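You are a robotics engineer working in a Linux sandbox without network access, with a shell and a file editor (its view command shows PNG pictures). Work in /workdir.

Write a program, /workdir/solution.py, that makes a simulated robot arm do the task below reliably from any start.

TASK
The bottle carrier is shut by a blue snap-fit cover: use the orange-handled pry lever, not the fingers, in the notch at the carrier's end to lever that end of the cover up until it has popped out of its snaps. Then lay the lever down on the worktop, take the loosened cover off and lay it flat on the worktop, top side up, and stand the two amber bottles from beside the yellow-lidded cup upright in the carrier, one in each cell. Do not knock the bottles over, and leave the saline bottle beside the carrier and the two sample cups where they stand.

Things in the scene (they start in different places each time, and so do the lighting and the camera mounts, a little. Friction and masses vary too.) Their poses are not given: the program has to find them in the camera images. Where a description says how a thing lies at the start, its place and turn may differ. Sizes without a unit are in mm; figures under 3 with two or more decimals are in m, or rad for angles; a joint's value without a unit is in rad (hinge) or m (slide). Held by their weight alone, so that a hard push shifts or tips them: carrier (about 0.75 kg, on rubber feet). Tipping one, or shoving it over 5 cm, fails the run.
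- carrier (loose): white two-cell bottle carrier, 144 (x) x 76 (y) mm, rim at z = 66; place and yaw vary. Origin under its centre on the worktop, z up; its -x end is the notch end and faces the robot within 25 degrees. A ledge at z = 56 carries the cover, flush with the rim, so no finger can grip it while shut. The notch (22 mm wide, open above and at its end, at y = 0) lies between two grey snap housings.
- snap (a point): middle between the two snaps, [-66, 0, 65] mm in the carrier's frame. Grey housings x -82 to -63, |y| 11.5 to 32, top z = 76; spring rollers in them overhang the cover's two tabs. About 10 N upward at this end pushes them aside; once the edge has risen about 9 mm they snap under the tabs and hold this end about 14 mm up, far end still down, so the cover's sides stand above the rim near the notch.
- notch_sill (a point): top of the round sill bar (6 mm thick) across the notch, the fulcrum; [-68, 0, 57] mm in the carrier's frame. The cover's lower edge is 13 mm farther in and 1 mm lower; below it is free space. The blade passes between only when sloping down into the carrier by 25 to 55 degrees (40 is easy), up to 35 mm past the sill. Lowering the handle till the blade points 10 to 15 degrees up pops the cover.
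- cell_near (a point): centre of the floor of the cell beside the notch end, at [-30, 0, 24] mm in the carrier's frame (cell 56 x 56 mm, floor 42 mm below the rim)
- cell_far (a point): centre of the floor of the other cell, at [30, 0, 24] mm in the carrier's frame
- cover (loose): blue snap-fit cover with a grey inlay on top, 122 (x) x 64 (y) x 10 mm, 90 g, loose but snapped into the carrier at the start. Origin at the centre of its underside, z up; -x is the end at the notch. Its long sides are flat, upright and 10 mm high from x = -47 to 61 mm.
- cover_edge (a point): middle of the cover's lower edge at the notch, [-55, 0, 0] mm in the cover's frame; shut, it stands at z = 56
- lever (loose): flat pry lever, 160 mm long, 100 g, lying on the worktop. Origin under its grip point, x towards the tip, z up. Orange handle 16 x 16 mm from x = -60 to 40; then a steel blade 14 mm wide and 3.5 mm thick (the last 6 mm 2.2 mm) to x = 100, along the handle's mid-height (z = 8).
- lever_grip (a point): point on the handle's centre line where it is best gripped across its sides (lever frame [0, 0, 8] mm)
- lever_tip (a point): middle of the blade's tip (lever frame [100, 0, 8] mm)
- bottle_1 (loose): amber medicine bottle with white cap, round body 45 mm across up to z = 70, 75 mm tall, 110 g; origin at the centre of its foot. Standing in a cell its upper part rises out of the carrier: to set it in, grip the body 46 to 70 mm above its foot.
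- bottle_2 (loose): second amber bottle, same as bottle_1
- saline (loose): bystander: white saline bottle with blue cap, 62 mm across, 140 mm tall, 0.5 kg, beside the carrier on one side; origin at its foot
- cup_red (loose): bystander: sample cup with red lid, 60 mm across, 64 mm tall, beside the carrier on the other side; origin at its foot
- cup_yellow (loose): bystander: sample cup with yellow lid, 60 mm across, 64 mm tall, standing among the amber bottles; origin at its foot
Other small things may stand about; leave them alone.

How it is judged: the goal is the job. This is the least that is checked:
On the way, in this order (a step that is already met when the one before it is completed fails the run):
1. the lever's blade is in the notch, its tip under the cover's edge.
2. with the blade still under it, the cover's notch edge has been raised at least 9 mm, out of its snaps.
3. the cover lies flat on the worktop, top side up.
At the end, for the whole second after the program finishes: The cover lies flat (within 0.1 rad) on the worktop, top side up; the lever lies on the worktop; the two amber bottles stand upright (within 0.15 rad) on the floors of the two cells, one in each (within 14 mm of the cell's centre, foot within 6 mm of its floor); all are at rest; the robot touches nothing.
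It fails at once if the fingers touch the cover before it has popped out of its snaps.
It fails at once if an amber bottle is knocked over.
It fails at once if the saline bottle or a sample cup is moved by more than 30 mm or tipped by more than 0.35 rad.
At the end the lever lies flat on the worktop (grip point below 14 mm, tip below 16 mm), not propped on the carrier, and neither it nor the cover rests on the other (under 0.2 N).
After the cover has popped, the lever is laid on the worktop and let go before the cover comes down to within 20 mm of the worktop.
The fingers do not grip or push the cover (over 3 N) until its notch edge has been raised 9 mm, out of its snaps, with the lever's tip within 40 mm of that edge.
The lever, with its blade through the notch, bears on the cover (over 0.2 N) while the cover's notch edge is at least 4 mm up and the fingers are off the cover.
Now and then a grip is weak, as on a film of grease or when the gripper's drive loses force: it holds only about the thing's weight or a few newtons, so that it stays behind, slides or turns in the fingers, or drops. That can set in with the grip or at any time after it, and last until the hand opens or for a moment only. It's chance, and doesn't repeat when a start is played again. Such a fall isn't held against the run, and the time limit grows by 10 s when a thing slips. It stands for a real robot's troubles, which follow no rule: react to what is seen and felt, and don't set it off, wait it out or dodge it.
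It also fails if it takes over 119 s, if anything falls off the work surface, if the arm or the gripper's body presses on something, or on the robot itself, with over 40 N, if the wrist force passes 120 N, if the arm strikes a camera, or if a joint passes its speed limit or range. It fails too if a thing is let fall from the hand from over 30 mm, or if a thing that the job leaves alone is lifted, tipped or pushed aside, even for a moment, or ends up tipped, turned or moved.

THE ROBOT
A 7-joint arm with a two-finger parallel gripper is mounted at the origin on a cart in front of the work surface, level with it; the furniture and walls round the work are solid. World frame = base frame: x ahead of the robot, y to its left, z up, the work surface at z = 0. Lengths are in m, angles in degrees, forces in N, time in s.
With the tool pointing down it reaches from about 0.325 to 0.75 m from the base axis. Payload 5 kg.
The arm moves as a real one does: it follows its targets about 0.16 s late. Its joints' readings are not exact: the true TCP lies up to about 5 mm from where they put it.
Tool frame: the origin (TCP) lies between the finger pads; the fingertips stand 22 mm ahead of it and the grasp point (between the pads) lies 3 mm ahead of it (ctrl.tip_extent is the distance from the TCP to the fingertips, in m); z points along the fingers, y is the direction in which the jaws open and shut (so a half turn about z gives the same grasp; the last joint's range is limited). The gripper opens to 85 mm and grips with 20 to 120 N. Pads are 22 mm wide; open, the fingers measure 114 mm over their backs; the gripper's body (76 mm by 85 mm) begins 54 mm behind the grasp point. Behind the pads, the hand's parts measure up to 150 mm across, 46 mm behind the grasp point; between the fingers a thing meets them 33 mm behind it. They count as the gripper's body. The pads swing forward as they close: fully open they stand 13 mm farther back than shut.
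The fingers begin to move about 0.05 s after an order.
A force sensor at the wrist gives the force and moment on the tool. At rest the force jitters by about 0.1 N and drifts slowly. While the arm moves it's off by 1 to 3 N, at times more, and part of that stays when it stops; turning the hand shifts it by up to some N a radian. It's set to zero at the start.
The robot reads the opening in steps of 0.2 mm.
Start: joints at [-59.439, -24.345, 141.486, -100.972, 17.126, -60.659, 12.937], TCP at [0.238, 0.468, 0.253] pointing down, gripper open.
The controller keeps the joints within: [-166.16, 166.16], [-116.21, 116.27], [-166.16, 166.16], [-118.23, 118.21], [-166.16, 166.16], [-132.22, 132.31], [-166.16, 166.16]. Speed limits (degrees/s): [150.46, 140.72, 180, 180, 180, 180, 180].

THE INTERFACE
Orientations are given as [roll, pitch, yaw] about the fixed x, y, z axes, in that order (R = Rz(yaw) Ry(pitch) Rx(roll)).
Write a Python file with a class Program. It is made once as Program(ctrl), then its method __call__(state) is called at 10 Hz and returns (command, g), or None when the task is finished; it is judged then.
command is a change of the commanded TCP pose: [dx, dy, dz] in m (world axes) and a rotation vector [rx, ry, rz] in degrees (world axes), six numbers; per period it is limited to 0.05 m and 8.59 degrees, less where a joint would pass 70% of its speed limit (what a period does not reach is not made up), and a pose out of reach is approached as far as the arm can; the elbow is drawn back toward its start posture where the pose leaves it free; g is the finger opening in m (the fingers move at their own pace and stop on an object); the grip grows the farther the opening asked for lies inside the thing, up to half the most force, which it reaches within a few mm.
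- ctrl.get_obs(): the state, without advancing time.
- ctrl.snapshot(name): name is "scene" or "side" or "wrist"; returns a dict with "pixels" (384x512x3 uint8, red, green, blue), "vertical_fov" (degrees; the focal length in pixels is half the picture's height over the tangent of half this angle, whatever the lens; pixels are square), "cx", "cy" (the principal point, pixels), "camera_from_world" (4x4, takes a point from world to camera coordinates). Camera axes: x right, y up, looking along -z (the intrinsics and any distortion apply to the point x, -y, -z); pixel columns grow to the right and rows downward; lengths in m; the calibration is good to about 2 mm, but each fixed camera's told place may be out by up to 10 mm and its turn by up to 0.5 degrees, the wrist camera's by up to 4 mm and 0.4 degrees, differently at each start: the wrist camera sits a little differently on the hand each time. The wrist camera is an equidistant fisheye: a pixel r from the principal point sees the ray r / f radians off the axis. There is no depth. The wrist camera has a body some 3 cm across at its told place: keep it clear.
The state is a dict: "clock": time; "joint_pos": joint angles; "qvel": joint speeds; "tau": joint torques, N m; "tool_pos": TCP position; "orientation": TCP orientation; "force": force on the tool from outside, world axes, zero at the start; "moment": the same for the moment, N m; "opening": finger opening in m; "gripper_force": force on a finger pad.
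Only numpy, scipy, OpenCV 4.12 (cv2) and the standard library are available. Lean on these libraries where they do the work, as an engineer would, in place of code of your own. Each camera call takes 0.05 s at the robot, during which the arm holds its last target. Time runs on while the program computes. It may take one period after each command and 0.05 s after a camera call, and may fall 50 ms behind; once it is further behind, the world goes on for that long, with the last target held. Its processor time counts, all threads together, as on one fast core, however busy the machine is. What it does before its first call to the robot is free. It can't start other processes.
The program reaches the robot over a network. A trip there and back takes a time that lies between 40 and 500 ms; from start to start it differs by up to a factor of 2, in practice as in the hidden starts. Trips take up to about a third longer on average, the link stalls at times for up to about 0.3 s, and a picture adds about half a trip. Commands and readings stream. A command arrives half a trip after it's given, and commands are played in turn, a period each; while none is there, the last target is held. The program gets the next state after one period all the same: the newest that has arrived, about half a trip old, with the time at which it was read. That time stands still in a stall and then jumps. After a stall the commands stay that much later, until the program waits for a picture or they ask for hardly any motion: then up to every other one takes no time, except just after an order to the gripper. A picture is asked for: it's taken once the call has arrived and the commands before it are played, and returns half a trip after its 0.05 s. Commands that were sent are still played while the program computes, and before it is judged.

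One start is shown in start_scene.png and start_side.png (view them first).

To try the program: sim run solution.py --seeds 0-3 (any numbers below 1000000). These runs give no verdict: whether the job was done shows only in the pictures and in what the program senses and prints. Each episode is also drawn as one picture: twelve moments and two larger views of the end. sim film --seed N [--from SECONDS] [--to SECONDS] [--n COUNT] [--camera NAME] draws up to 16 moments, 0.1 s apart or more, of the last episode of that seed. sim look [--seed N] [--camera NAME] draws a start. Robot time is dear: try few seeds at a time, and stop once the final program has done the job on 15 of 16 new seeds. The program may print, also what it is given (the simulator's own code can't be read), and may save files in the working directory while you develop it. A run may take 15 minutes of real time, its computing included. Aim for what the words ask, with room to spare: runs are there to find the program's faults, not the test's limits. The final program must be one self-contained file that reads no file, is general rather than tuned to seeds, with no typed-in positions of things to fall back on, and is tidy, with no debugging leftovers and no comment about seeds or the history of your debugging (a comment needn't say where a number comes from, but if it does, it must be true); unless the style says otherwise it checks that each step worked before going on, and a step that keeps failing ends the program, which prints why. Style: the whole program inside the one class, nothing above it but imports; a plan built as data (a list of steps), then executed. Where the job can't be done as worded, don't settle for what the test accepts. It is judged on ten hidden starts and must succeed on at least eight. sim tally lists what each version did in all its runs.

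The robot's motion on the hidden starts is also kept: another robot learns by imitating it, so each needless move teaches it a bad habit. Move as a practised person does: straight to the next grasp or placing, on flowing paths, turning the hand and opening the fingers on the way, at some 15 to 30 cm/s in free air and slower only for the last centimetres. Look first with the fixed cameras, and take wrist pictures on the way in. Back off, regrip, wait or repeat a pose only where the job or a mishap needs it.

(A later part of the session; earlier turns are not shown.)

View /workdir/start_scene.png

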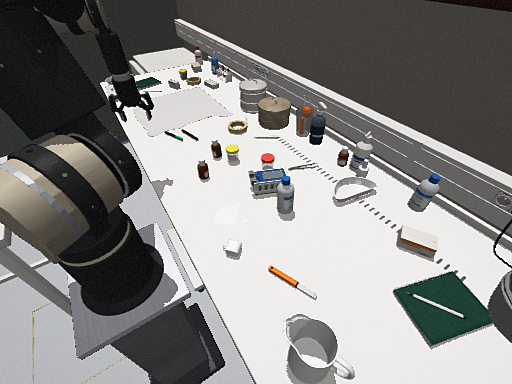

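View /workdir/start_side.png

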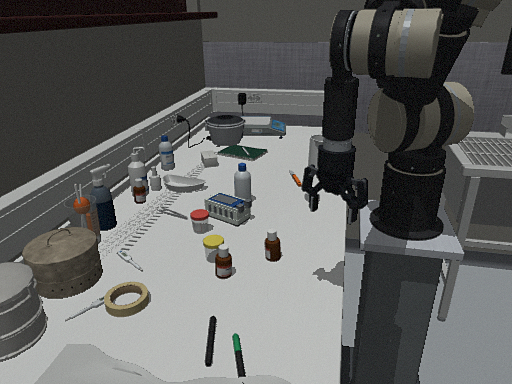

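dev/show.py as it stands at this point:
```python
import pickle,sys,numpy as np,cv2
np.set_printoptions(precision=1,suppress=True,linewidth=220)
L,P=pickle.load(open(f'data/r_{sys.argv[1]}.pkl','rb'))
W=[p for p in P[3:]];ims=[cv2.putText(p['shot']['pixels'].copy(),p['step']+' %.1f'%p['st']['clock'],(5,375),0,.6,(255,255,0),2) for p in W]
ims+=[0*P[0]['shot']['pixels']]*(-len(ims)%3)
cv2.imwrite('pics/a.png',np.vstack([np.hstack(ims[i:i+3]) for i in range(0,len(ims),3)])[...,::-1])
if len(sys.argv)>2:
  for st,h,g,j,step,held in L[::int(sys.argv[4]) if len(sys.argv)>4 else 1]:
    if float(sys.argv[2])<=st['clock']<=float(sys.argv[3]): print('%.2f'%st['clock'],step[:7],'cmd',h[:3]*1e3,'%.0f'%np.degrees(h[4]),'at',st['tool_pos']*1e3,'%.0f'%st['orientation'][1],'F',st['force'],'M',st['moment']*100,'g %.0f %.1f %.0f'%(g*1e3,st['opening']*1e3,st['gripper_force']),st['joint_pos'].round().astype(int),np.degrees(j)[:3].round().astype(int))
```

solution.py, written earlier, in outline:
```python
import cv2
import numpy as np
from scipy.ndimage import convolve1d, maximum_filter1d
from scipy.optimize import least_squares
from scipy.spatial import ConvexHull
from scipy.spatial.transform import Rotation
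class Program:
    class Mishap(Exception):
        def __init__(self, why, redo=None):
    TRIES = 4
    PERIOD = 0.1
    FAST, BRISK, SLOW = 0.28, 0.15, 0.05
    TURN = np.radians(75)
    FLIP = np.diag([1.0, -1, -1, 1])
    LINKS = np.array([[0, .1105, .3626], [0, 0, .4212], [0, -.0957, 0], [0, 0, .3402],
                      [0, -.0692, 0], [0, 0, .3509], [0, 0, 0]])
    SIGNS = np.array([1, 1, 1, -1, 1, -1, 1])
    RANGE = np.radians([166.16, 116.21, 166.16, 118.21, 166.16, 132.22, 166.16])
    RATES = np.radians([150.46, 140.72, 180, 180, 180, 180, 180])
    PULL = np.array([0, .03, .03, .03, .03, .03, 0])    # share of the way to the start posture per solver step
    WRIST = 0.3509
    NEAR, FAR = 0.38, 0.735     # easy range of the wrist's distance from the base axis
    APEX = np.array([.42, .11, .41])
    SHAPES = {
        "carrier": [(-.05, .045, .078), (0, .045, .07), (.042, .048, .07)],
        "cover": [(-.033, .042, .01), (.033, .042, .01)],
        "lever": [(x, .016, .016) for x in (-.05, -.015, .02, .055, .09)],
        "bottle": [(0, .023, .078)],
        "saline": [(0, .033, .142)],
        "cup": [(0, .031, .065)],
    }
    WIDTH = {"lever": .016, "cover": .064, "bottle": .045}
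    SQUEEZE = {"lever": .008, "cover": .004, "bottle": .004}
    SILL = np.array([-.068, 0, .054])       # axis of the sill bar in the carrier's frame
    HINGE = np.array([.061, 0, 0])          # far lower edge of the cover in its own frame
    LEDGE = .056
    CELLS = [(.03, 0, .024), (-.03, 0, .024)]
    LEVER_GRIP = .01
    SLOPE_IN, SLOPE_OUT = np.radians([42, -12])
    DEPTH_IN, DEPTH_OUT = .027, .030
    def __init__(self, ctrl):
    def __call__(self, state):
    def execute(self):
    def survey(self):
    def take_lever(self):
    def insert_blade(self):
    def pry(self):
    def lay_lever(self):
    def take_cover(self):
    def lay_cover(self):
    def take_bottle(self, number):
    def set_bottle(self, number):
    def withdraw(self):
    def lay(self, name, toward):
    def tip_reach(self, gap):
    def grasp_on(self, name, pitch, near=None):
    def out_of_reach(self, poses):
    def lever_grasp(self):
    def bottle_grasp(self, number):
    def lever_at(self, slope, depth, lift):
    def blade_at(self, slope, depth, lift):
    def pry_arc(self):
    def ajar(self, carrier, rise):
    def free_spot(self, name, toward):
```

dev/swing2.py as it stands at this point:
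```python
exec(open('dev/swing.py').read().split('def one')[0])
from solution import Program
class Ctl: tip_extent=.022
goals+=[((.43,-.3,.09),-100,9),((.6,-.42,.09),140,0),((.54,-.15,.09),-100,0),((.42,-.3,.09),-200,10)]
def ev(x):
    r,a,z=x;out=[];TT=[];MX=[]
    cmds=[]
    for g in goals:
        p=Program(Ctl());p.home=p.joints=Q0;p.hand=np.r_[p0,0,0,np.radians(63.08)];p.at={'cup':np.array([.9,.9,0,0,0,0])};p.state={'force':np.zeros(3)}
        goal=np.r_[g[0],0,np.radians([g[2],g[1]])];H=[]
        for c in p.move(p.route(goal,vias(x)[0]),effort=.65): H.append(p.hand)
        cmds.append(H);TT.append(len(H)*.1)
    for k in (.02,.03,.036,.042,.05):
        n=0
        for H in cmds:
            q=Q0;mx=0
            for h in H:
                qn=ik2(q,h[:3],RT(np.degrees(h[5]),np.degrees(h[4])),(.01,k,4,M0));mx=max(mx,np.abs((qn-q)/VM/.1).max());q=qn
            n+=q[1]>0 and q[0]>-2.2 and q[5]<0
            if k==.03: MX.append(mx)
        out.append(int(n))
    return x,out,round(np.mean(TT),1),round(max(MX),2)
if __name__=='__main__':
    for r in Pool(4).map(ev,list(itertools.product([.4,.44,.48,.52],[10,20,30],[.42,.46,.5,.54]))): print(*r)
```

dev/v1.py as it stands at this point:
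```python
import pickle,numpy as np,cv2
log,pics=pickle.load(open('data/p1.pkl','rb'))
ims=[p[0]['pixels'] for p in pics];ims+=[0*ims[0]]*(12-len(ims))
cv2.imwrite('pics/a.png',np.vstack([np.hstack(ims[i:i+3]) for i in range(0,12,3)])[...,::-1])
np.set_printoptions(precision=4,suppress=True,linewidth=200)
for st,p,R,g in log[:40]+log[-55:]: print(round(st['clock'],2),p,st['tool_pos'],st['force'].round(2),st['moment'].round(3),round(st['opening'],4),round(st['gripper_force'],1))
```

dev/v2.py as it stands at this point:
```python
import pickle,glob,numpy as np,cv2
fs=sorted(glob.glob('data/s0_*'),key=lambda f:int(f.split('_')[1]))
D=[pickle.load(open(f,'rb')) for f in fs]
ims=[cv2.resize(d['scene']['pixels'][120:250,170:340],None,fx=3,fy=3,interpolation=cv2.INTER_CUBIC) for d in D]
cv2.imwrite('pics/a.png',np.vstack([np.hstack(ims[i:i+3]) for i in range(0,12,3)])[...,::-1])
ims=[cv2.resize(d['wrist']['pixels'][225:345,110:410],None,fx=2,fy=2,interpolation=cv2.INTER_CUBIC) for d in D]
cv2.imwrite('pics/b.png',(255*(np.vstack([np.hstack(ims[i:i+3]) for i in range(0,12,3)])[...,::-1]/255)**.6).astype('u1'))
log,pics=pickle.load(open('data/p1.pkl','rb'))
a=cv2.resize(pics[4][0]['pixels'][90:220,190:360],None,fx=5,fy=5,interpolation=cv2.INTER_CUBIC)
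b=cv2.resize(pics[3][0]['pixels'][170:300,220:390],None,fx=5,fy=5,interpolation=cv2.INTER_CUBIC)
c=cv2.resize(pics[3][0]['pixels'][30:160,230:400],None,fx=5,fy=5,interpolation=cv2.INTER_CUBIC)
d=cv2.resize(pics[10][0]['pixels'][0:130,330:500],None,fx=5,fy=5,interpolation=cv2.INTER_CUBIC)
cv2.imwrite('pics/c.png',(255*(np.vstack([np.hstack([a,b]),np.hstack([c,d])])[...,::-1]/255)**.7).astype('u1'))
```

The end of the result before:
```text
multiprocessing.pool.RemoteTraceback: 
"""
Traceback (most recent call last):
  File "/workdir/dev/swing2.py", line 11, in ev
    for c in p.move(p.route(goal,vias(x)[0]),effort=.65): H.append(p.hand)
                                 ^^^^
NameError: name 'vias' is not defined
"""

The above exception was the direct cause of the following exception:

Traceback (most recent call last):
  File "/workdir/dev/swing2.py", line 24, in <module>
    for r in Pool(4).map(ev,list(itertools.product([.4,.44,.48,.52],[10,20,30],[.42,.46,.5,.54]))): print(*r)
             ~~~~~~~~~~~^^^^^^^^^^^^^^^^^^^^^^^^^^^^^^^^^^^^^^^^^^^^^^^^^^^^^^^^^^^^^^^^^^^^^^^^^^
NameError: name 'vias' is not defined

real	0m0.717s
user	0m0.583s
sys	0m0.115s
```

```bash
cd /workdir; sed -i 's/vias(x)\[0\]/np.array([r*np.cos(np.radians(a)),r*np.sin(np.radians(a)),z])/' dev/swing2.py; time OMP_NUM_THREADS=1 python3 dev/swing2.py
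```

```text
(0.4, 10, 0.42) [6, 5, 4, 3, 2] 4.3 7.52
(0.4, 10, 0.46) [7, 4, 3, 2, 1] 4.4 7.65
(0.4, 10, 0.5) [7, 5, 3, 3, 1] 4.5 0.89
(0.4, 10, 0.54) [6, 6, 3, 1, 1] 4.7 3.4
(0.4, 20, 0.42) [5, 4, 4, 1, 1] 4.1 4.19
(0.4, 20, 0.46) [6, 5, 3, 2, 2] 4.3 2.03
(0.4, 20, 0.5) [7, 6, 3, 1, 1] 4.6 0.93
(0.4, 20, 0.54) [7, 6, 3, 1, 1] 4.7 0.82
(0.4, 30, 0.42) [5, 5, 3, 1, 1] 4.2 4.13
(0.4, 30, 0.46) [6, 5, 4, 4, 2] 4.3 3.15
(0.4, 30, 0.5) [7, 5, 4, 4, 1] 4.5 1.53
(0.4, 30, 0.54) [7, 5, 4, 4, 1] 4.7 2.01
(0.44, 10, 0.42) [7, 3, 3, 1, 1] 4.2 12.19
(0.44, 10, 0.46) [6, 3, 3, 1, 2] 4.5 4.83
(0.44, 10, 0.5) [7, 3, 2, 1, 1] 4.6 4.39
(0.44, 10, 0.54) [7, 4, 2, 1, 1] 4.8 22.09
(0.44, 20, 0.42) [6, 5, 2, 2, 1] 4.1 1.64
(0.44, 20, 0.46) [6, 5, 4, 1, 2] 4.2 3.23
(0.44, 20, 0.5) [6, 5, 4, 1, 1] 4.4 1.61
(0.44, 20, 0.54) [7, 4, 3, 1, 1] 4.6 1.87
(0.44, 30, 0.42) [5, 5, 4, 1, 1] 4.1 3.88
(0.44, 30, 0.46) [6, 6, 5, 2, 1] 4.3 1.25
(0.44, 30, 0.5) [7, 6, 5, 2, 1] 4.5 1.94
(0.44, 30, 0.54) [7, 6, 5, 3, 2] 4.6 1.76
(0.48, 10, 0.42) [5, 1, 1, 2, 0] 4.1 18.46
(0.48, 10, 0.46) [4, 2, 1, 1, 0] 4.5 3.93
(0.48, 10, 0.5) [5, 1, 2, 2, 0] 4.6 5.16
(0.48, 10, 0.54) [4, 2, 2, 0, 0] 4.8 22.09
(0.48, 20, 0.42) [1, 0, 0, 0, 0] 4.2 7.2
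(0.48, 20, 0.46) [2, 1, 1, 1, 0] 4.4 5.33
(0.48, 20, 0.5) [0, 0, 0, 1, 0] 4.5 4.1
(0.48, 20, 0.54) [0, 1, 1, 1, 0] 4.8 17.24
(0.48, 30, 0.42) [0, 0, 0, 0, 0] 4.2 6.4
(0.48, 30, 0.46) [1, 0, 0, 1, 0] 4.4 5.14
(0.48, 30, 0.5) [1, 0, 0, 1, 0] 4.6 18.95
(0.48, 30, 0.54) [2, 2, 0, 0, 0] 4.7 1.06
(0.52, 10, 0.42) [1, 0, 0, 0, 0] 4.4 3.84
(0.52, 10, 0.46) [2, 0, 1, 0, 0] 4.5 5.03
(0.52, 10, 0.5) [0, 1, 0, 1, 1] 4.7 10.94
(0.52, 10, 0.54) [0, 0, 0, 0, 0] 4.8 5.89
(0.52, 20, 0.42) [1, 1, 0, 0, 1] 4.3 12.61
(0.52, 20, 0.46) [1, 1, 0, 0, 0] 4.5 11.54
(0.52, 20, 0.5) [1, 0, 0, 0, 0] 4.6 4.11
(0.52, 20, 0.54) [0, 0, 0, 0, 0] 4.8 4.51
(0.52, 30, 0.42) [0, 1, 1, 0, 1] 4.3 7.9
(0.52, 30, 0.46) [0, 0, 0, 1, 0] 4.4 6.08
(0.52, 30, 0.5) [0, 0, 1, 0, 0] 4.6 5.06
(0.52, 30, 0.54) [0, 0, 0, 1, 1] 4.9 5.4

real	0m12.874s
user	0m48.412s
sys	0m0.149s
```

```bash
cd /workdir; cat > dev/swing3.py <<'E'
exec(open('dev/swing.py').read().split('def one')[0])
from solution import Program
from scipy.interpolate import BPoly
class Ctl: tip_extent=.022
goals=[((.54,-.15,.09),-100,0),((.6,-.42,.09),140,0),((.42,-.3,.09),20,10)]
def cmds(x,g):
    p=Program(Ctl());p.FAST=.29;p.home=p.joints=Q0;p.hand=np.r_[p0,0,0,np.radians(63.08)];p.at={'cup':np.array([.9,.9,0,0,0,0])};p.state={'force':np.zeros(3)}
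    f=lambda v:np.r_[v[:3],0,0,v[3]]
    C=np.array([p.hand,f(x[0:4]),f(x[4:8]),f(x[8:12])]);A=BPoly(C[:,None],[0,1])(np.linspace(0,1,17))[1:]
    p.leave=[(a,p.FAST) for a in A];H=[]
    for c in p.move(p.route(np.r_[g[0],0,np.radians([g[2],g[1]])]),effort=.62): H.append(p.hand)
    return np.array(H),C
def run(H,m,v=False):
    q=Q0;mx=0
    for i,h in enumerate(H):
        qn=ik2(q,h[:3],RT(np.degrees(h[5]),np.degrees(h[4])),m);r=np.abs((qn-q)/VM/.1).max();mx=max(mx,r);q=qn
        if v and i%2==0: print(h[:3],np.degrees(h[5]).round(),np.degrees(q).round(),round(r,2))
    return q[1]>0 and q[0]>-2.2 and q[5]<0,mx
def ev(x):
    H,C=cmds(x,goals[0]);kk=0;mx=9
    for k in (.03,.035,.04,.045,.05,.055,.06,.07):
        ok,m=run(H,(.01,k,4,M0))
        if not ok: break
        kk=k
        if k<=.035: mx=m if k==.03 else max(mx,m)
    if not kk: return 100,x,None
    t=C[3,:3]-C[2,:3];w=np.array([.52,-.3,.09])-C[3,:3];kink=np.arccos(t@w/np.linalg.norm(t)/np.linalg.norm(w))
    return len(H)*.1+4*max(mx-.62,0)-100*min(kk,.055)+1.5*kink+.5*abs(x[11])+5*max(0,H[:,2].max()-.45)+10*max(0,-.1-x[9]),x,(kk*100,len(H)*.1,mx,kink,H[:,2].max())
if __name__=='__main__':
    rng=np.random.default_rng(1);lo=np.array([.15,.2,.3,-.5, .3,0,.35,-.8, .45,-.12,.25,-1]);hi=np.array([.35,.5,.65,1.3, .5,.25,.65,1.3, .58,.05,.42,.5])
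    with Pool(4) as p:
        res=sorted(p.map(ev,list(rng.uniform(lo,hi,(1500,12))),4),key=lambda r:r[0])
        for it in range(14):
            res=sorted(res[:20]+p.map(ev,[res[i%10][1]+rng.normal(size=12)*(hi-lo)*.1*.9**it for i in range(120)],2),key=lambda r:r[0])
    for r in res[:6]: print(round(r[0],2),r[1].round(3).tolist(),np.round(r[2],2))
    x=res[0][1].round(2);print(x.tolist())
    for g in goals: H=cmds(x,g)[0];print(len(H),[run(H,m) for m in[(.01,.015,4,M0),(.01,.03,4,M0),(.01,.045,4,M0),(.05,.02,8,M0),(.03,.03,4,M0),(.01,.02,4,M1)]])
    run(cmds(x,goals[0])[0],(.01,.03,4,M0),True)
E
time OMP_NUM_THREADS=1 python3 dev/swing3.py
```

```text
-1.46 [0.246, 0.367, 0.328, 0.283, 0.425, 0.153, 0.483, -1.495, 0.469, -0.068, 0.295, -0.009] [5.5  4.   0.52 0.02 0.38]
-1.45 [0.226, 0.334, 0.265, 0.149, 0.424, 0.128, 0.451, -1.459, 0.466, -0.068, 0.284, -0.039] [5.5  4.   0.51 0.02 0.35]
-1.44 [0.247, 0.361, 0.329, 0.25, 0.428, 0.149, 0.477, -1.514, 0.467, -0.067, 0.292, -0.027] [5.5  4.   0.52 0.03 0.38]
-1.44 [0.247, 0.352, 0.341, 0.128, 0.43, 0.145, 0.473, -1.496, 0.47, -0.063, 0.29, -0.041] [5.5  4.   0.52 0.03 0.38]
-1.44 [0.237, 0.346, 0.33, -0.011, 0.423, 0.135, 0.445, -1.409, 0.467, -0.049, 0.288, -0.001] [5.5  4.   0.52 0.04 0.36]
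-1.44 [0.241, 0.331, 0.303, 0.165, 0.412, 0.129, 0.467, -1.477, 0.468, -0.078, 0.283, -0.038] [5.5  4.   0.62 0.02 0.37]
[0.25, 0.37, 0.33, 0.28, 0.42, 0.15, 0.48, -1.49, 0.47, -0.07, 0.29, -0.01]
41 [(np.True_, np.float64(0.5157839395017771)), (np.True_, np.float64(0.526901741170898)), (np.True_, np.float64(0.7306719989288413)), (np.True_, np.float64(0.4954971833713998)), (np.True_, np.float64(0.5122947259300609)), (np.True_, np.float64(0.4787069613872444))]
46 [(np.True_, np.float64(0.5809609246085163)), (np.True_, np.float64(0.5838510448667028)), (np.True_, np.float64(0.7480586711143519)), (np.True_, np.float64(0.5832194882424193)), (np.True_, np.float64(0.5848249765428964)), (np.True_, np.float64(0.5871691195259563))]
38 [(np.True_, np.float64(0.5169781243260859)), (np.True_, np.float64(0.5273709943190791)), (np.True_, np.float64(0.7244404503095447)), (np.True_, np.float64(0.49374488394947047)), (np.True_, np.float64(0.5114146879108411)), (np.True_, np.float64(0.47910528456695967))]
[0.239 0.461 0.259] 60.0 [ -58.  -23.  140. -102.   17.  -61.   16.] 0.15
[0.246 0.437 0.277] 48.0 [ -53.  -19.  133. -105.   16.  -63.   26.] 0.31
[0.259 0.403 0.299] 34.0 [ -45.  -14.  122. -108.   13.  -66.   38.] 0.35
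[0.276 0.367 0.321] 19.0 [ -34.  -11.  104. -109.   12.  -69.   46.] 0.53
[0.297 0.326 0.342] 5.0 [ -34.  -16.   93. -107.   16.  -73.   49.] 0.27
[0.321 0.28  0.36 ] -9.0 [ -38.  -18.   86. -106.   19.  -76.   52.] 0.17
[0.346 0.232 0.373] -20.0 [ -43.  -19.   82. -105.   19.  -79.   54.] 0.18
[0.372 0.182 0.38 ] -28.0 [ -49.  -19.   80. -104.   19.  -80.   54.] 0.2
[0.396 0.132 0.379] -32.0 [ -55.  -17.   80. -104.   17.  -79.   53.] 0.2
[0.419 0.081 0.37 ] -31.0 [ -61.  -13.   81. -105.   14.  -78.   48.] 0.2
[0.439 0.031 0.353] -26.0 [ -67.   -9.   84. -106.    9.  -75.   41.] 0.22
[ 0.455 -0.016  0.328] -17.0 [ -73.   -3.   90. -109.    3.  -71.   32.] 0.25
[ 0.467 -0.056  0.297] -8.0 [ -78.    5.   97. -112.   -6.  -68.   29.] 0.34
[ 0.478 -0.079  0.267] -13.0 [ -76.   14.   96. -115.  -16.  -68.   40.] 0.37
[ 0.489 -0.091  0.237] -27.0 [ -70.   20.   90. -116.  -22.  -66.   56.] 0.46
[ 0.499 -0.103  0.208] -42.0 [ -66.   25.   84. -116.  -27.  -64.   72.] 0.43
[ 0.509 -0.115  0.178] -56.0 [ -62.   29.   79. -115.  -32.  -63.   87.] 0.42
[ 0.519 -0.126  0.149] -71.0 [ -59.   33.   73. -114.  -37.  -61.  102.] 0.41
[ 0.53  -0.138  0.119] -85.0 [ -56.   37.   68. -112.  -41.  -59.  116.] 0.4
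[ 0.538 -0.147  0.097] -97.0 [ -55.   40.   65. -111.  -44.  -58.  127.] 0.27
[ 0.54 -0.15  0.09] -100.0 [ -54.   41.   64. -110.  -45.  -58.  131.] 0.05

real	1m13.548s
user	4m46.353s
sys	0m0.337s
```

```bash
cd /workdir; cat > dev/swing4.py <<'E'
exec(open('dev/swing3.py').read().split('def ev(')[0])
def ev(a):
    y1,y2,y3,c1,c2=a;x=np.r_[c1,y1,c2,y2,.47,-.07,.29,y3];out=[]
    for g in goals:
        H,C=cmds(x,g);kk=0
        for k in (.03,.035,.04,.045,.05,.055,.06,.07):
            ok,m=run(H,(.01,k,4,M0))
            if not ok: break
            kk=k
            if k==.03: mx=m
        out.append((kk,round(float(mx),2),len(H)) if kk else 0)
    return a,out
if __name__=='__main__':
    A=[(*y,c1,c2) for y in[(0,-.6,-.6),(-.2,-.6,-.6),(0,-.8,-.8),(-.2,-.3,-.3),(.1,-.3,-.3),(0,0,0),(.3,-.3,-.6)] for c1,c2 in[((.25,.37,.33),(.42,.15,.48)),((.25,.33,.3),(.41,.13,.48)),((.26,.3,.3),(.38,.13,.46))]]
    for r in Pool(4).map(ev,A): print(*r)
E
time OMP_NUM_THREADS=1 python3 dev/swing4.py
cat > dev/t6.py <<'E'
exec(open('dev/ld.py').read())
from scipy.optimize import least_squares
ims=[]
for tag,k in (('1f0e5',8),('1f0e5',10),('1f0e5',9),('1f0e5',11),('da940',13),('1e1b9',10),('1e1b9',8),('da940',14)):
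    L,P=load(tag);q=P[k];p,v=restore(q)
    T=v['hand']@p.in_hand if p.held else p.frame(P[k+1+(tag=='1e1b9' and k==9)]['at']['bottle '+q['step'][-1]])
    c=p.project(v,p.apply(T,np.array([[0,0,.05]])))[0].astype(int);K=4
    im=cv2.resize(q['shot']['pixels'],None,fx=K,fy=K,interpolation=cv2.INTER_CUBIC);im=(255*(im/255)**.6).astype('u1')
    for r,z,col in((.0223,.055,(0,255,0)),(.0135,.057,(255,0,255)),(.0135,.075,(0,255,255))):
        for u in p.project(v,p.apply(T,p.circle(r,np.linspace(0,6.28,40),z))): cv2.circle(im,(int((u[0]+.5)*K),int((u[1]+.5)*K)),1,col,-1)
    ims.append(im[(c[1]-70)*K:(c[1]+70)*K,(c[0]-55)*K:(c[0]+55)*K])
cv2.imwrite('pics/a.png',np.vstack([np.hstack(ims[:4]),np.hstack(ims[4:])])[...,::-1])
E
python3 dev/t6.py
```

View /workdir/pics/a.png

```text
(0, -0.6, -0.6, (0.25, 0.37, 0.33), (0.42, 0.15, 0.48)) [(0.04, 0.59, 36), (0.045, 0.59, 50), (0.045, 0.59, 38)]
(0, -0.6, -0.6, (0.25, 0.33, 0.3), (0.41, 0.13, 0.48)) [(0.04, 0.58, 36), (0.045, 0.6, 50), (0.045, 0.61, 37)]
(0, -0.6, -0.6, (0.26, 0.3, 0.3), (0.38, 0.13, 0.46)) [(0.04, 0.63, 36), (0.045, 0.62, 50), (0.045, 0.6, 38)]
(-0.2, -0.6, -0.6, (0.25, 0.37, 0.33), (0.42, 0.15, 0.48)) [(0.045, 0.52, 36), (0.045, 0.56, 51), (0.045, 0.49, 38)]
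(-0.2, -0.6, -0.6, (0.25, 0.33, 0.3), (0.41, 0.13, 0.48)) [(0.045, 0.59, 36), (0.045, 0.59, 50), (0.045, 0.59, 38)]
(-0.2, -0.6, -0.6, (0.26, 0.3, 0.3), (0.38, 0.13, 0.46)) [(0.04, 0.63, 35), (0.045, 0.63, 50), (0.045, 0.63, 37)]
(0, -0.8, -0.8, (0.25, 0.37, 0.33), (0.42, 0.15, 0.48)) [(0.04, 0.69, 35), (0.04, 0.58, 52), (0.04, 0.56, 38)]
(0, -0.8, -0.8, (0.25, 0.33, 0.3), (0.41, 0.13, 0.48)) [(0.035, 0.77, 35), (0.035, 0.6, 52), (0.04, 0.63, 37)]
(0, -0.8, -0.8, (0.26, 0.3, 0.3), (0.38, 0.13, 0.46)) [(0.035, 0.74, 35), (0.04, 0.63, 52), (0.035, 0.62, 38)]
(-0.2, -0.3, -0.3, (0.25, 0.37, 0.33), (0.42, 0.15, 0.48)) [(0.045, 0.57, 38), (0.045, 0.58, 48), (0.045, 0.56, 38)]
(-0.2, -0.3, -0.3, (0.25, 0.33, 0.3), (0.41, 0.13, 0.48)) [(0.045, 0.6, 38), (0.045, 0.6, 48), (0.045, 0.61, 38)]
(-0.2, -0.3, -0.3, (0.26, 0.3, 0.3), (0.38, 0.13, 0.46)) [(0.045, 0.59, 38), (0.045, 0.59, 48), (0.045, 0.61, 37)]
(0.1, -0.3, -0.3, (0.25, 0.37, 0.33), (0.42, 0.15, 0.48)) [(0.045, 0.6, 38), (0.045, 0.6, 48), (0.045, 0.6, 37)]
(0.1, -0.3, -0.3, (0.25, 0.33, 0.3), (0.41, 0.13, 0.48)) [(0.045, 0.64, 38), (0.045, 0.64, 48), (0.045, 0.62, 38)]
(0.1, -0.3, -0.3, (0.26, 0.3, 0.3), (0.38, 0.13, 0.46)) [(0.045, 0.69, 38), (0.045, 0.69, 48), (0.045, 0.73, 37)]
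(0, 0, 0, (0.25, 0.37, 0.33), (0.42, 0.15, 0.48)) [(0.045, 0.61, 40), (0.045, 0.63, 46), (0.045, 0.6, 37)]
(0, 0, 0, (0.25, 0.33, 0.3), (0.41, 0.13, 0.48)) [(0.045, 0.64, 40), (0.045, 0.61, 46), (0.045, 0.6, 38)]
(0, 0, 0, (0.26, 0.3, 0.3), (0.38, 0.13, 0.46)) [(0.045, 0.73, 40), (0.045, 0.76, 45), (0.045, 0.75, 37)]
(0.3, -0.3, -0.6, (0.25, 0.37, 0.33), (0.42, 0.15, 0.48)) [(0.04, 0.62, 36), (0.04, 0.66, 50), (0.04, 0.62, 38)]
(0.3, -0.3, -0.6, (0.25, 0.33, 0.3), (0.41, 0.13, 0.48)) [(0.035, 0.68, 36), (0.04, 0.71, 50), (0.04, 0.68, 38)]
(0.3, -0.3, -0.6, (0.26, 0.3, 0.3), (0.38, 0.13, 0.46)) [(0.035, 0.72, 36), (0.04, 0.73, 50), (0.04, 0.72, 38)]

real	0m2.398s
user	0m6.687s
sys	0m0.160s
```

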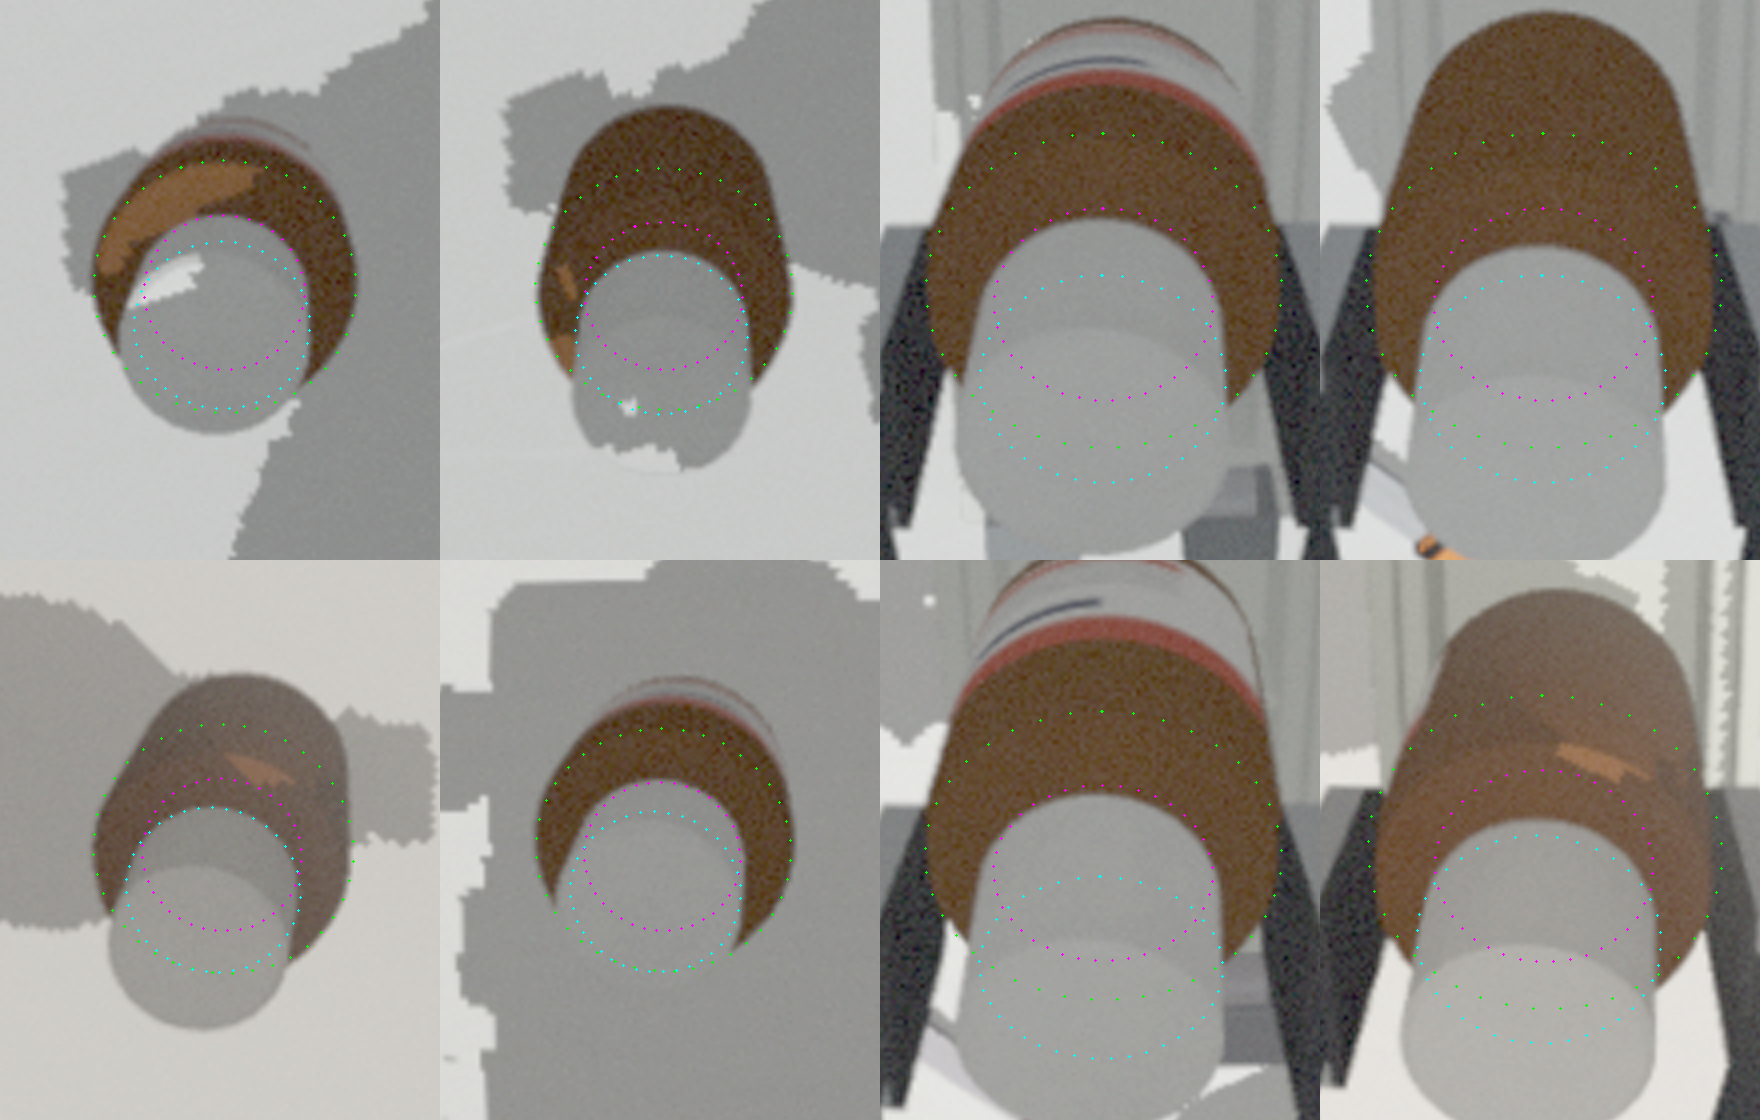

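```bash
cd /workdir; cat > dev/t7.py <<'E'
exec(open('dev/ld.py').read())
from scipy.optimize import least_squares
log,pics=pickle.load(open('data/p1.pkl','rb'))
L,P=load('1f0e5');p,_=restore(P[10])
views=[p.develop('wrist',pics[0][0]),restore(P[10])[1],p.develop('wrist',pics[2][0])]
c=P[11]['at']['bottle 2'][:2];ims=[]
# unroll: sample the vertical plane through the axis facing the camera, and the near/far generator lines
for v in views[:2]:
    eye=np.linalg.inv(v['from_world'])[:3,3];d=eye[:2]-c;print('angle',np.degrees(np.arctan2(np.linalg.norm(d),eye[2]-.06)));d/=np.linalg.norm(d)
    cc=np.r_[.4007,.3725] if v is views[0] else c
    u,w=np.meshgrid(np.arange(-.04,.04,.0001),np.arange(.04,-.06,-.0001))
    X=np.dstack([cc[0]+w*d[0]+u*d[1],cc[1]+w*d[1]-u*d[0],0*u+.06])
    im=cv2.remap(v['raw'],p.project(v,X).astype('f4'),None,cv2.INTER_CUBIC);im=(255*np.clip(im/255,0,1)**.6).astype('u1')
    for y in range(0,1000,50): im[y,:30 if y%100 else 60]=(0,255,0)
    for x in range(0,800,50): im[:20,x]=(0,255,0)
    ims.append(im)
cv2.imwrite('pics/a.png',np.hstack(ims)[...,::-1])
D=pickle.load(open('data/s0_3_958.pkl','rb'));cv2.imwrite('pics/b.png',cv2.resize(D['side']['pixels'][210:290,200:300],None,fx=8,fy=8,interpolation=cv2.INTER_CUBIC)[...,::-1])
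E
python3 dev/t7.py
```

View /workdir/pics/a.png

View /workdir/pics/b.png

```text
angle 23.636852318620655
angle 20.290387514691375
```

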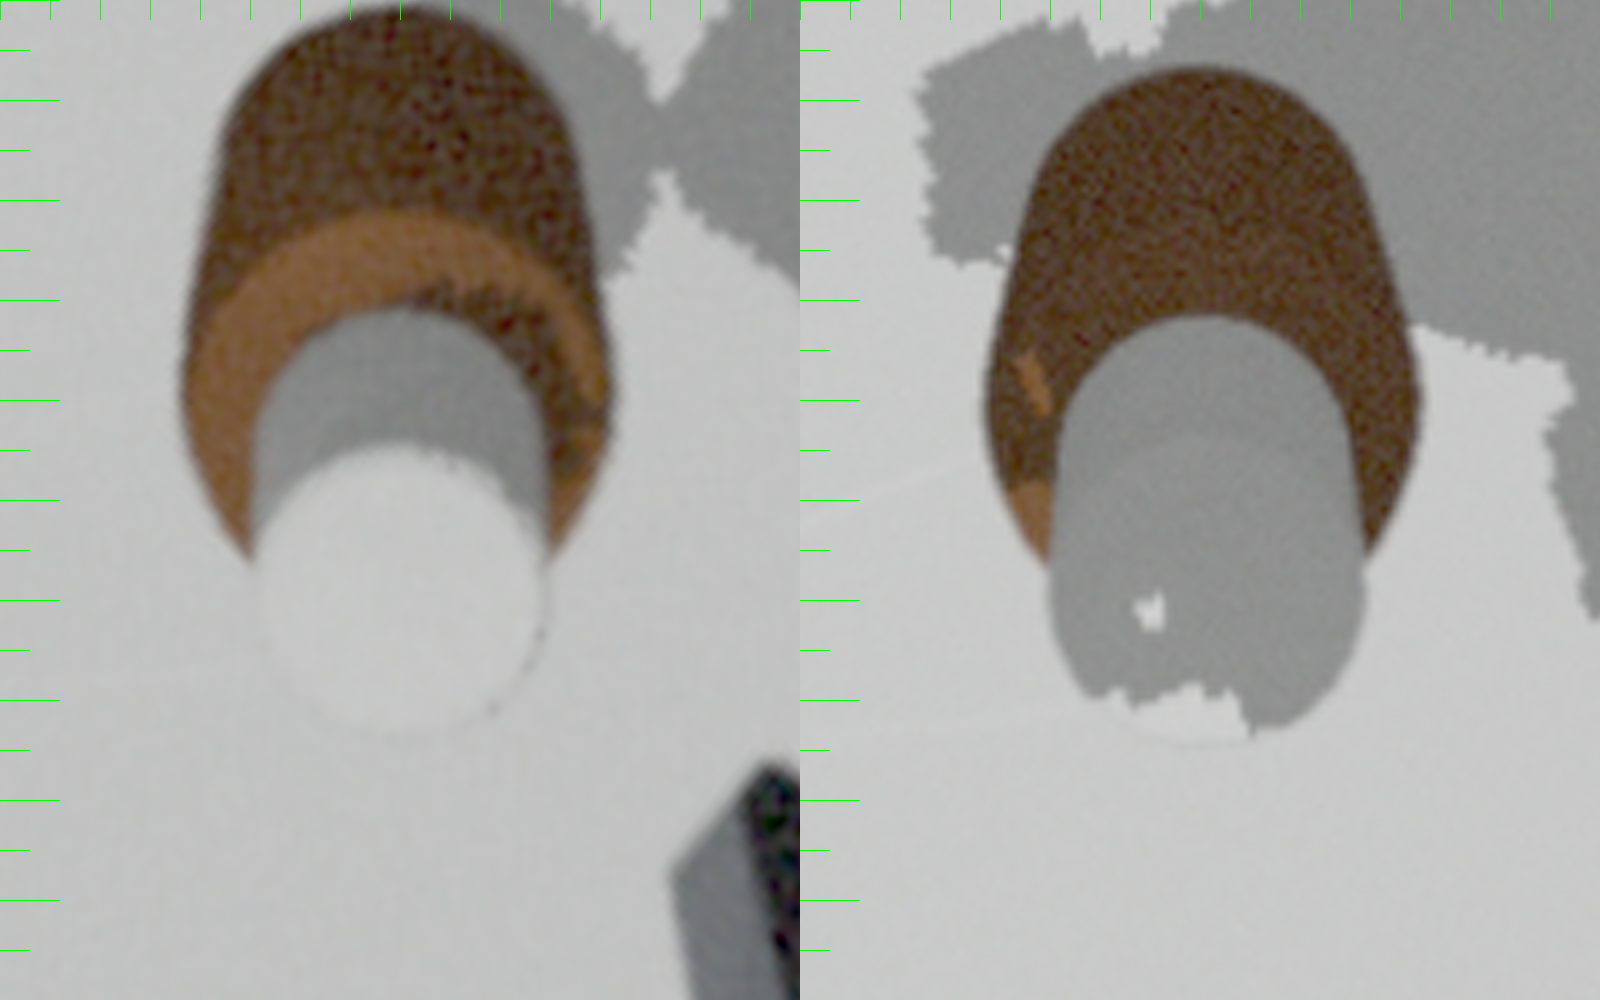

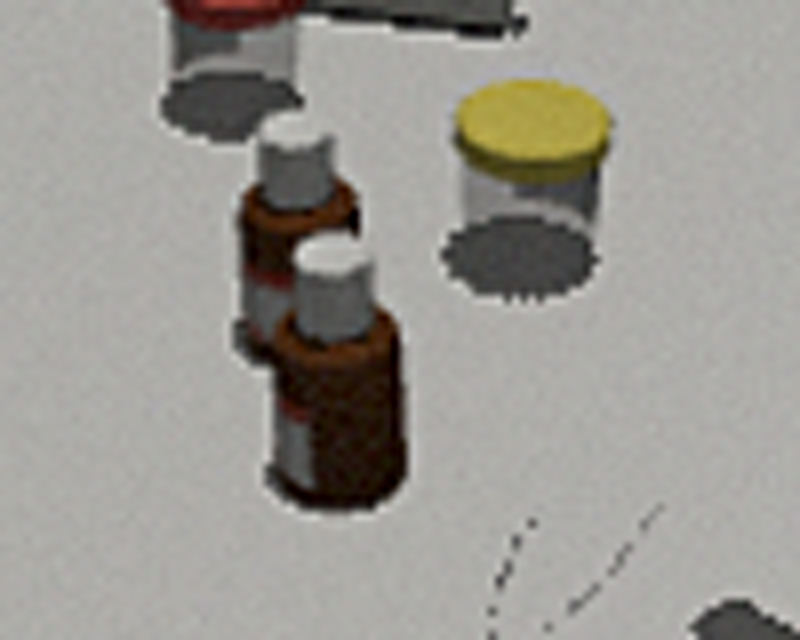

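```bash
cd /workdir; cat > dev/t8.py <<'E'
exec(open('dev/ld.py').read())
from scipy.optimize import least_squares
log,pics=pickle.load(open('data/p1.pkl','rb'))
L,P=load('1f0e5');p,v1=restore(P[10]);L2,P2=load('da940')
V=[(p.develop('wrist',pics[0][0]),[.4007,.3725,0]),(v1,np.r_[P[11]['at']['bottle 2'][:2],.001]),(restore(P2[13])[1],np.r_[P2[14]['at']['bottle 2'][:2],0])]
def pts(v,c,m,e=0):
    R,H,rc,zc=m;eye=np.linalg.inv(v['from_world'])[:3,3]-V0[id(v)];f=np.arctan2(eye[1],eye[0]);w=np.arccos(R0/np.hypot(*eye[:2]))
    return np.vstack([p.circle(R,f+np.linspace(-w,w,24)+e,0),p.circle(R,f+np.r_[np.linspace(w,2.1,10),np.linspace(-2.1,-w,10)]+e,H),p.circle(rc,f+np.linspace(-1.3,1.3,20)-e,zc)])+c
V0={id(v):np.array(c) for v,c in V};R0=.0215
x=np.r_[.0215,.062,.014,.066,np.zeros(6)]
C=lambda x,i:V[i][1]+np.r_[x[4+2*i:6+2*i],0]
for w in(6,4,2.5,2):
    E=[]
    for i,(v,c) in enumerate(V):
        a=p.project(v,pts(v,C(x,i),x[:4]));t=p.project(v,pts(v,C(x,i),x[:4],.01))-a;n=t[:,::-1]*[-1,1]/np.linalg.norm(t,axis=1)[:,None]
        E.append((p.nearest_edges(-v['pixels'][...,2],a,n,w)[0],n))
    r=least_squares(lambda x:np.concatenate([((p.project(v,pts(v,C(x,i),x[:4]))-E[i][0])*E[i][1]).sum(1) for i,(v,c) in enumerate(V)]),x,x_scale=1e-3,loss='soft_l1',f_scale=.5);x=r.x
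    print(x*1e3,r.fun.std())
print(r.fun.reshape(3,-1)[1])
E
python3 dev/t8.py; python3 dev/show.py c59d6 17 19 2| cut -c1-200; python3 dev/show.py 1e1b9 28.5 33.5 2 | cut -c1-150;  python3 dev/show.py c59d6
```

View /workdir/pics/a.png

```text
[22.18 58.29 12.66 71.45  0.77 -0.05 -0.19 -0.06 -0.76 -0.39] 0.6061567496012848
[22.24 57.86 13.18 72.8   0.72 -0.03 -0.29 -0.05 -0.82 -0.45] 0.46425693759822034
[22.24 57.85 13.24 72.91  0.71 -0.03 -0.31 -0.04 -0.83 -0.45] 0.4041450143970285
[22.24 57.84 13.25 72.9   0.71 -0.03 -0.31 -0.04 -0.83 -0.45] 0.4043277516473606
[-0.17  0.12 -0.06  0.19  0.22  0.4   0.21  0.19  0.35  0.22  0.25 -0.04  0.05  0.09 -0.11 -0.08 -0.17 -0.28 -0.39 -0.32 -0.5  -0.82 -0.82 -0.97  0.37  0.5   0.38  0.45  0.25  0.27  0.16  0.03 -0.09
 -0.29 -0.44 -0.11  0.03  0.19  0.05  0.21  0.1   0.45  0.46  0.54  0.55  0.4   0.36  0.26  0.21  0.19  0.17  0.15 -0.06  0.1  -0.15  0.03 -0.1  -0.1  -0.04 -0.21 -0.31 -0.08  0.05  0.14]
17.54 pry cmd [511.4  13.8  63.9] -13 at [512.9  15.3  66.4] -13 F [-0.1 -0.2 -1.8] M [ 9.2 22.7 -1. ] g 8 14.3 59 [   9   36    3 -118  -32  -17   59] [ 8 36  3]
17.73 pry cmd [511.4  13.8  63.9] -13 at [512.6  16.1  66. ] -13 F [-0.4 -0.5 -1.7] M [ 7.1 22.7  0.1] g 8 14.3 59 [   9   36    3 -118  -32  -17   59] [ 8 36  3]
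17.95 pry cmd [511.4  13.8  63.9] -13 at [512.5  16.2  65.9] -13 F [-0.6 -0.4 -1.5] M [ 8.  20.8 -0.6] g 8 14.3 59 [   9   36    3 -118  -32  -17   59] [ 8 36  3]
18.14 pry cmd [511.4  13.8  63.9] -13 at [512.5  16.2  65.9] -13 F [-0.4 -0.3 -1.4] M [ 8.8 21.9 -0.2] g 8 14.3 59 [   9   36    3 -118  -32  -17   59] [ 8 36  3]
18.34 insert  cmd [514.   15.6  91. ] -12 at [512.4  16.2  65.9] -13 F [-0.1 -0.2 -1.5] M [ 8.2 21.   0.5] g 8 14.3 59 [   9   36    3 -118  -32  -17   59] [-21  63  57]
18.56 insert  cmd [518.5  13.8 118.5] -7 at [512.4  16.2  65.9] -13 F [-0.4 -0.3 -1.5] M [ 7.5 21.6 -0.1] g 8 14.3 59 [   9   36    3 -118  -32  -17   59] [-21  63  57]
18.76 insert  cmd [526.5  10.6 131.8] 1 at [505.8  16.8  68.3] -12 F [ 0.   0.7 -1.9] M [ 9.4 16.9  0. ] g 8 14.3 59 [   7   35    6 -118  -31  -19   58] [-21  63  57]
18.95 insert  cmd [535.6   7.  141. ] 10 at [503.2  14.7  89.5] -10 F [-0.5  0.7 -2.4] M [ 7.9 25.  -0.4] g 8 14.3 59 [   2   32   12 -117  -28  -26   54] [-21  63  57]
28.53 take bo cmd [496.7 320.7  74.8] 10 at [498.7 318.5 116.8] 10 F [-0.  -0.2 -0.8] M [ -2.  -11.3  -0.5] g 66 66.1 0 [ -8  50  71 -92 -39 -77  76] 
28.73 take bo cmd [496.7 320.7  70.6] 10 at [494.8 320.1  95.1] 10 F [ 0.4 -0.6 -0.7] M [ -1.4 -12.   -0.3] g 66 66.1 0 [ -8  52  70 -93 -40 -75  77] 
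28.93 take bo cmd [496.7 320.7  70.6] 10 at [494.2 320.3  79. ] 10 F [-0.4 -0.6 -1.3] M [ -2.3 -11.1   0.7] g 66 66.1 0 [ -7  53  70 -93 -42 -74  78] 
29.13 take bo cmd [496.7 320.7  70.6] 10 at [494.6 320.3  71.3] 10 F [-0.3 -0.2 -0.7] M [ -2.  -11.5  -0.6] g 41 66.1 0 [ -7  54  69 -94 -42 -73  78] 
29.31 take bo cmd [496.7 320.7  70.6] 10 at [495.2 320.4  70.8] 10 F [-0.2 -0.2 -0.1] M [ -0.8 -11.2  -0.2] g 41 66.1 0 [ -7  54  69 -94 -43 -73  78] 
29.53 set bot cmd [496.7 320.7  76.8] 10 at [495.4 320.4  70.8] 10 F [-1.1  0.2 30.4] M [17.9 85.  -4.3] g 41 41.8 34 [ -7  54  69 -94 -43 -73  78] [-
29.72 set bot cmd [499.6 311.9  97.7] 10 at [495.5 320.4  70.8] 10 F [-1.2 -0.3 30.1] M [ 4.8 95.1 -0.1] g 41 41.8 34 [ -7  54  69 -94 -43 -73  78] [-
29.93 set bot cmd [510.7 278.9 121.3] 10 at [494.9 320.4  71.7] 10 F [ 1.2 -0.5 -1.1] M [  0.3 -17.3  -1.2] g 41 41.6 33 [ -7  54  69 -94 -42 -73  78]
30.11 set bot cmd [525.9 233.7 141.3] 10 at [493.9 318.4  83.2] 10 F [ 0.2  0.4 -1.4] M [  1.1 -13.2  -0.6] g 41 41.6 33 [ -8  53  70 -93 -41 -74  77]
30.31 set bot cmd [541.8 186.3 154. ] 10 at [503.1 299.  108.8] 10 F [-2.  -1.7 -1.4] M [  2.9 -13.   -1.1] g 41 41.6 33 [-10  50  72 -93 -40 -76  74]
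30.52 set bot cmd [558.3 137.3 160.5] 10 at [519.4 255.1 133.6] 10 F [-0.1 -1.  -2.8] M [ -0.4 -14.7  -1. ] g 41 41.6 33 [-15  48  73 -93 -38 -79  69]
30.73 set bot cmd [574.8  88.2 164.1] 10 at [535.2 206.2 150.4] 10 F [ 1.1 -1.7  0. ] M [ -0.2 -15.   -0.1] g 41 41.6 33 [-21  47  75 -93 -37 -81  63]
30.89 set bot cmd [587.5  50.3 161.9] 10 at [547.3 168.2 158.1] 10 F [ 2.  -1.3 -1.5] M [  0.2 -13.8  -0.3] g 41 41.6 33 [-24  46  75 -93 -37 -83  57]
31.12 set bot cmd [591.1  39.6 159.9] 10 at [566.4 110.7 164.9] 10 F [-0.1 -0.3 -0.3] M [  0.2 -15.4   0.4] g 41 41.6 33 [-29  47  76 -91 -39 -86  50]
31.73 set bot cmd [591.1  39.6 152.4] 10 at [589.2  39.8 160.1] 10 F [ 0.5 -0.5 -1.2] M [ -0.5 -15.1   0.1] g 41 41.6 33 [-34  49  76 -87 -42 -89  40]
31.93 set bot cmd [591.1  39.6 139.5] 10 at [589.5  39.6 160.1] 10 F [ 0.  -0.2 -1.8] M [  2.5 -14.3  -1.3] g 41 41.6 33 [-34  49  76 -87 -42 -89  40]
32.11 set bot cmd [591.1  39.6 124.5] 10 at [590.1  38.9 156.1] 10 F [ 0.5 -1.1 -0.5] M [  0.9 -15.3  -0.4] g 41 41.6 33 [-34  50  76 -87 -42 -88  40]
32.31 set bot cmd [591.1  39.6 108.6] 10 at [589.4  39.1 144.4] 10 F [ 0.5 -0.7 -1. ] M [ -0.4 -15.   -0.5] g 41 41.6 33 [-34  51  75 -88 -43 -87  40]
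32.51 set bot cmd [591.1  39.6  99.1] 10 at [589.3  39.3 130.8] 10 F [-0.4 -1.3 -1.7] M [  0.6 -15.   -0.5] g 41 41.6 33 [-34  52  74 -89 -44 -86  40]
32.73 set bot cmd [591.1  39.6  96.9] 10 at [589.4  39.1 113.8] 10 F [ 0.5 -0.2 -1.3] M [  0.8 -15.2  -0.2] g 41 41.6 33 [-33  53  73 -89 -45 -85  41]
32.91 set bot cmd [591.1  39.6  96.9] 10 at [588.9  39.4 102.3] 10 F [-0.  -0.6 -1.4] M [  0.7 -16.1   0.1] g 62 41.6 33 [-33  54  72 -90 -46 -84  41]
33.13 set bot cmd [591.1  39.6  96.9] 10 at [589.3  39.3  97.2] 10 F [-0.  -0.  -0.9] M [  1.8 -16.2   1.5] g 62 41.6 33 [-33  54  72 -90 -46 -83  41]
33.33 take bo cmd [591.1  39.6 103.5] 10 at [589.6  39.   96.6] 10 F [ 0.2 -0.6 -0.1] M [  0.9 -12.8   1.1] g 62 58.6 0 [-33  54  72 -90 -46 -83  41]
```

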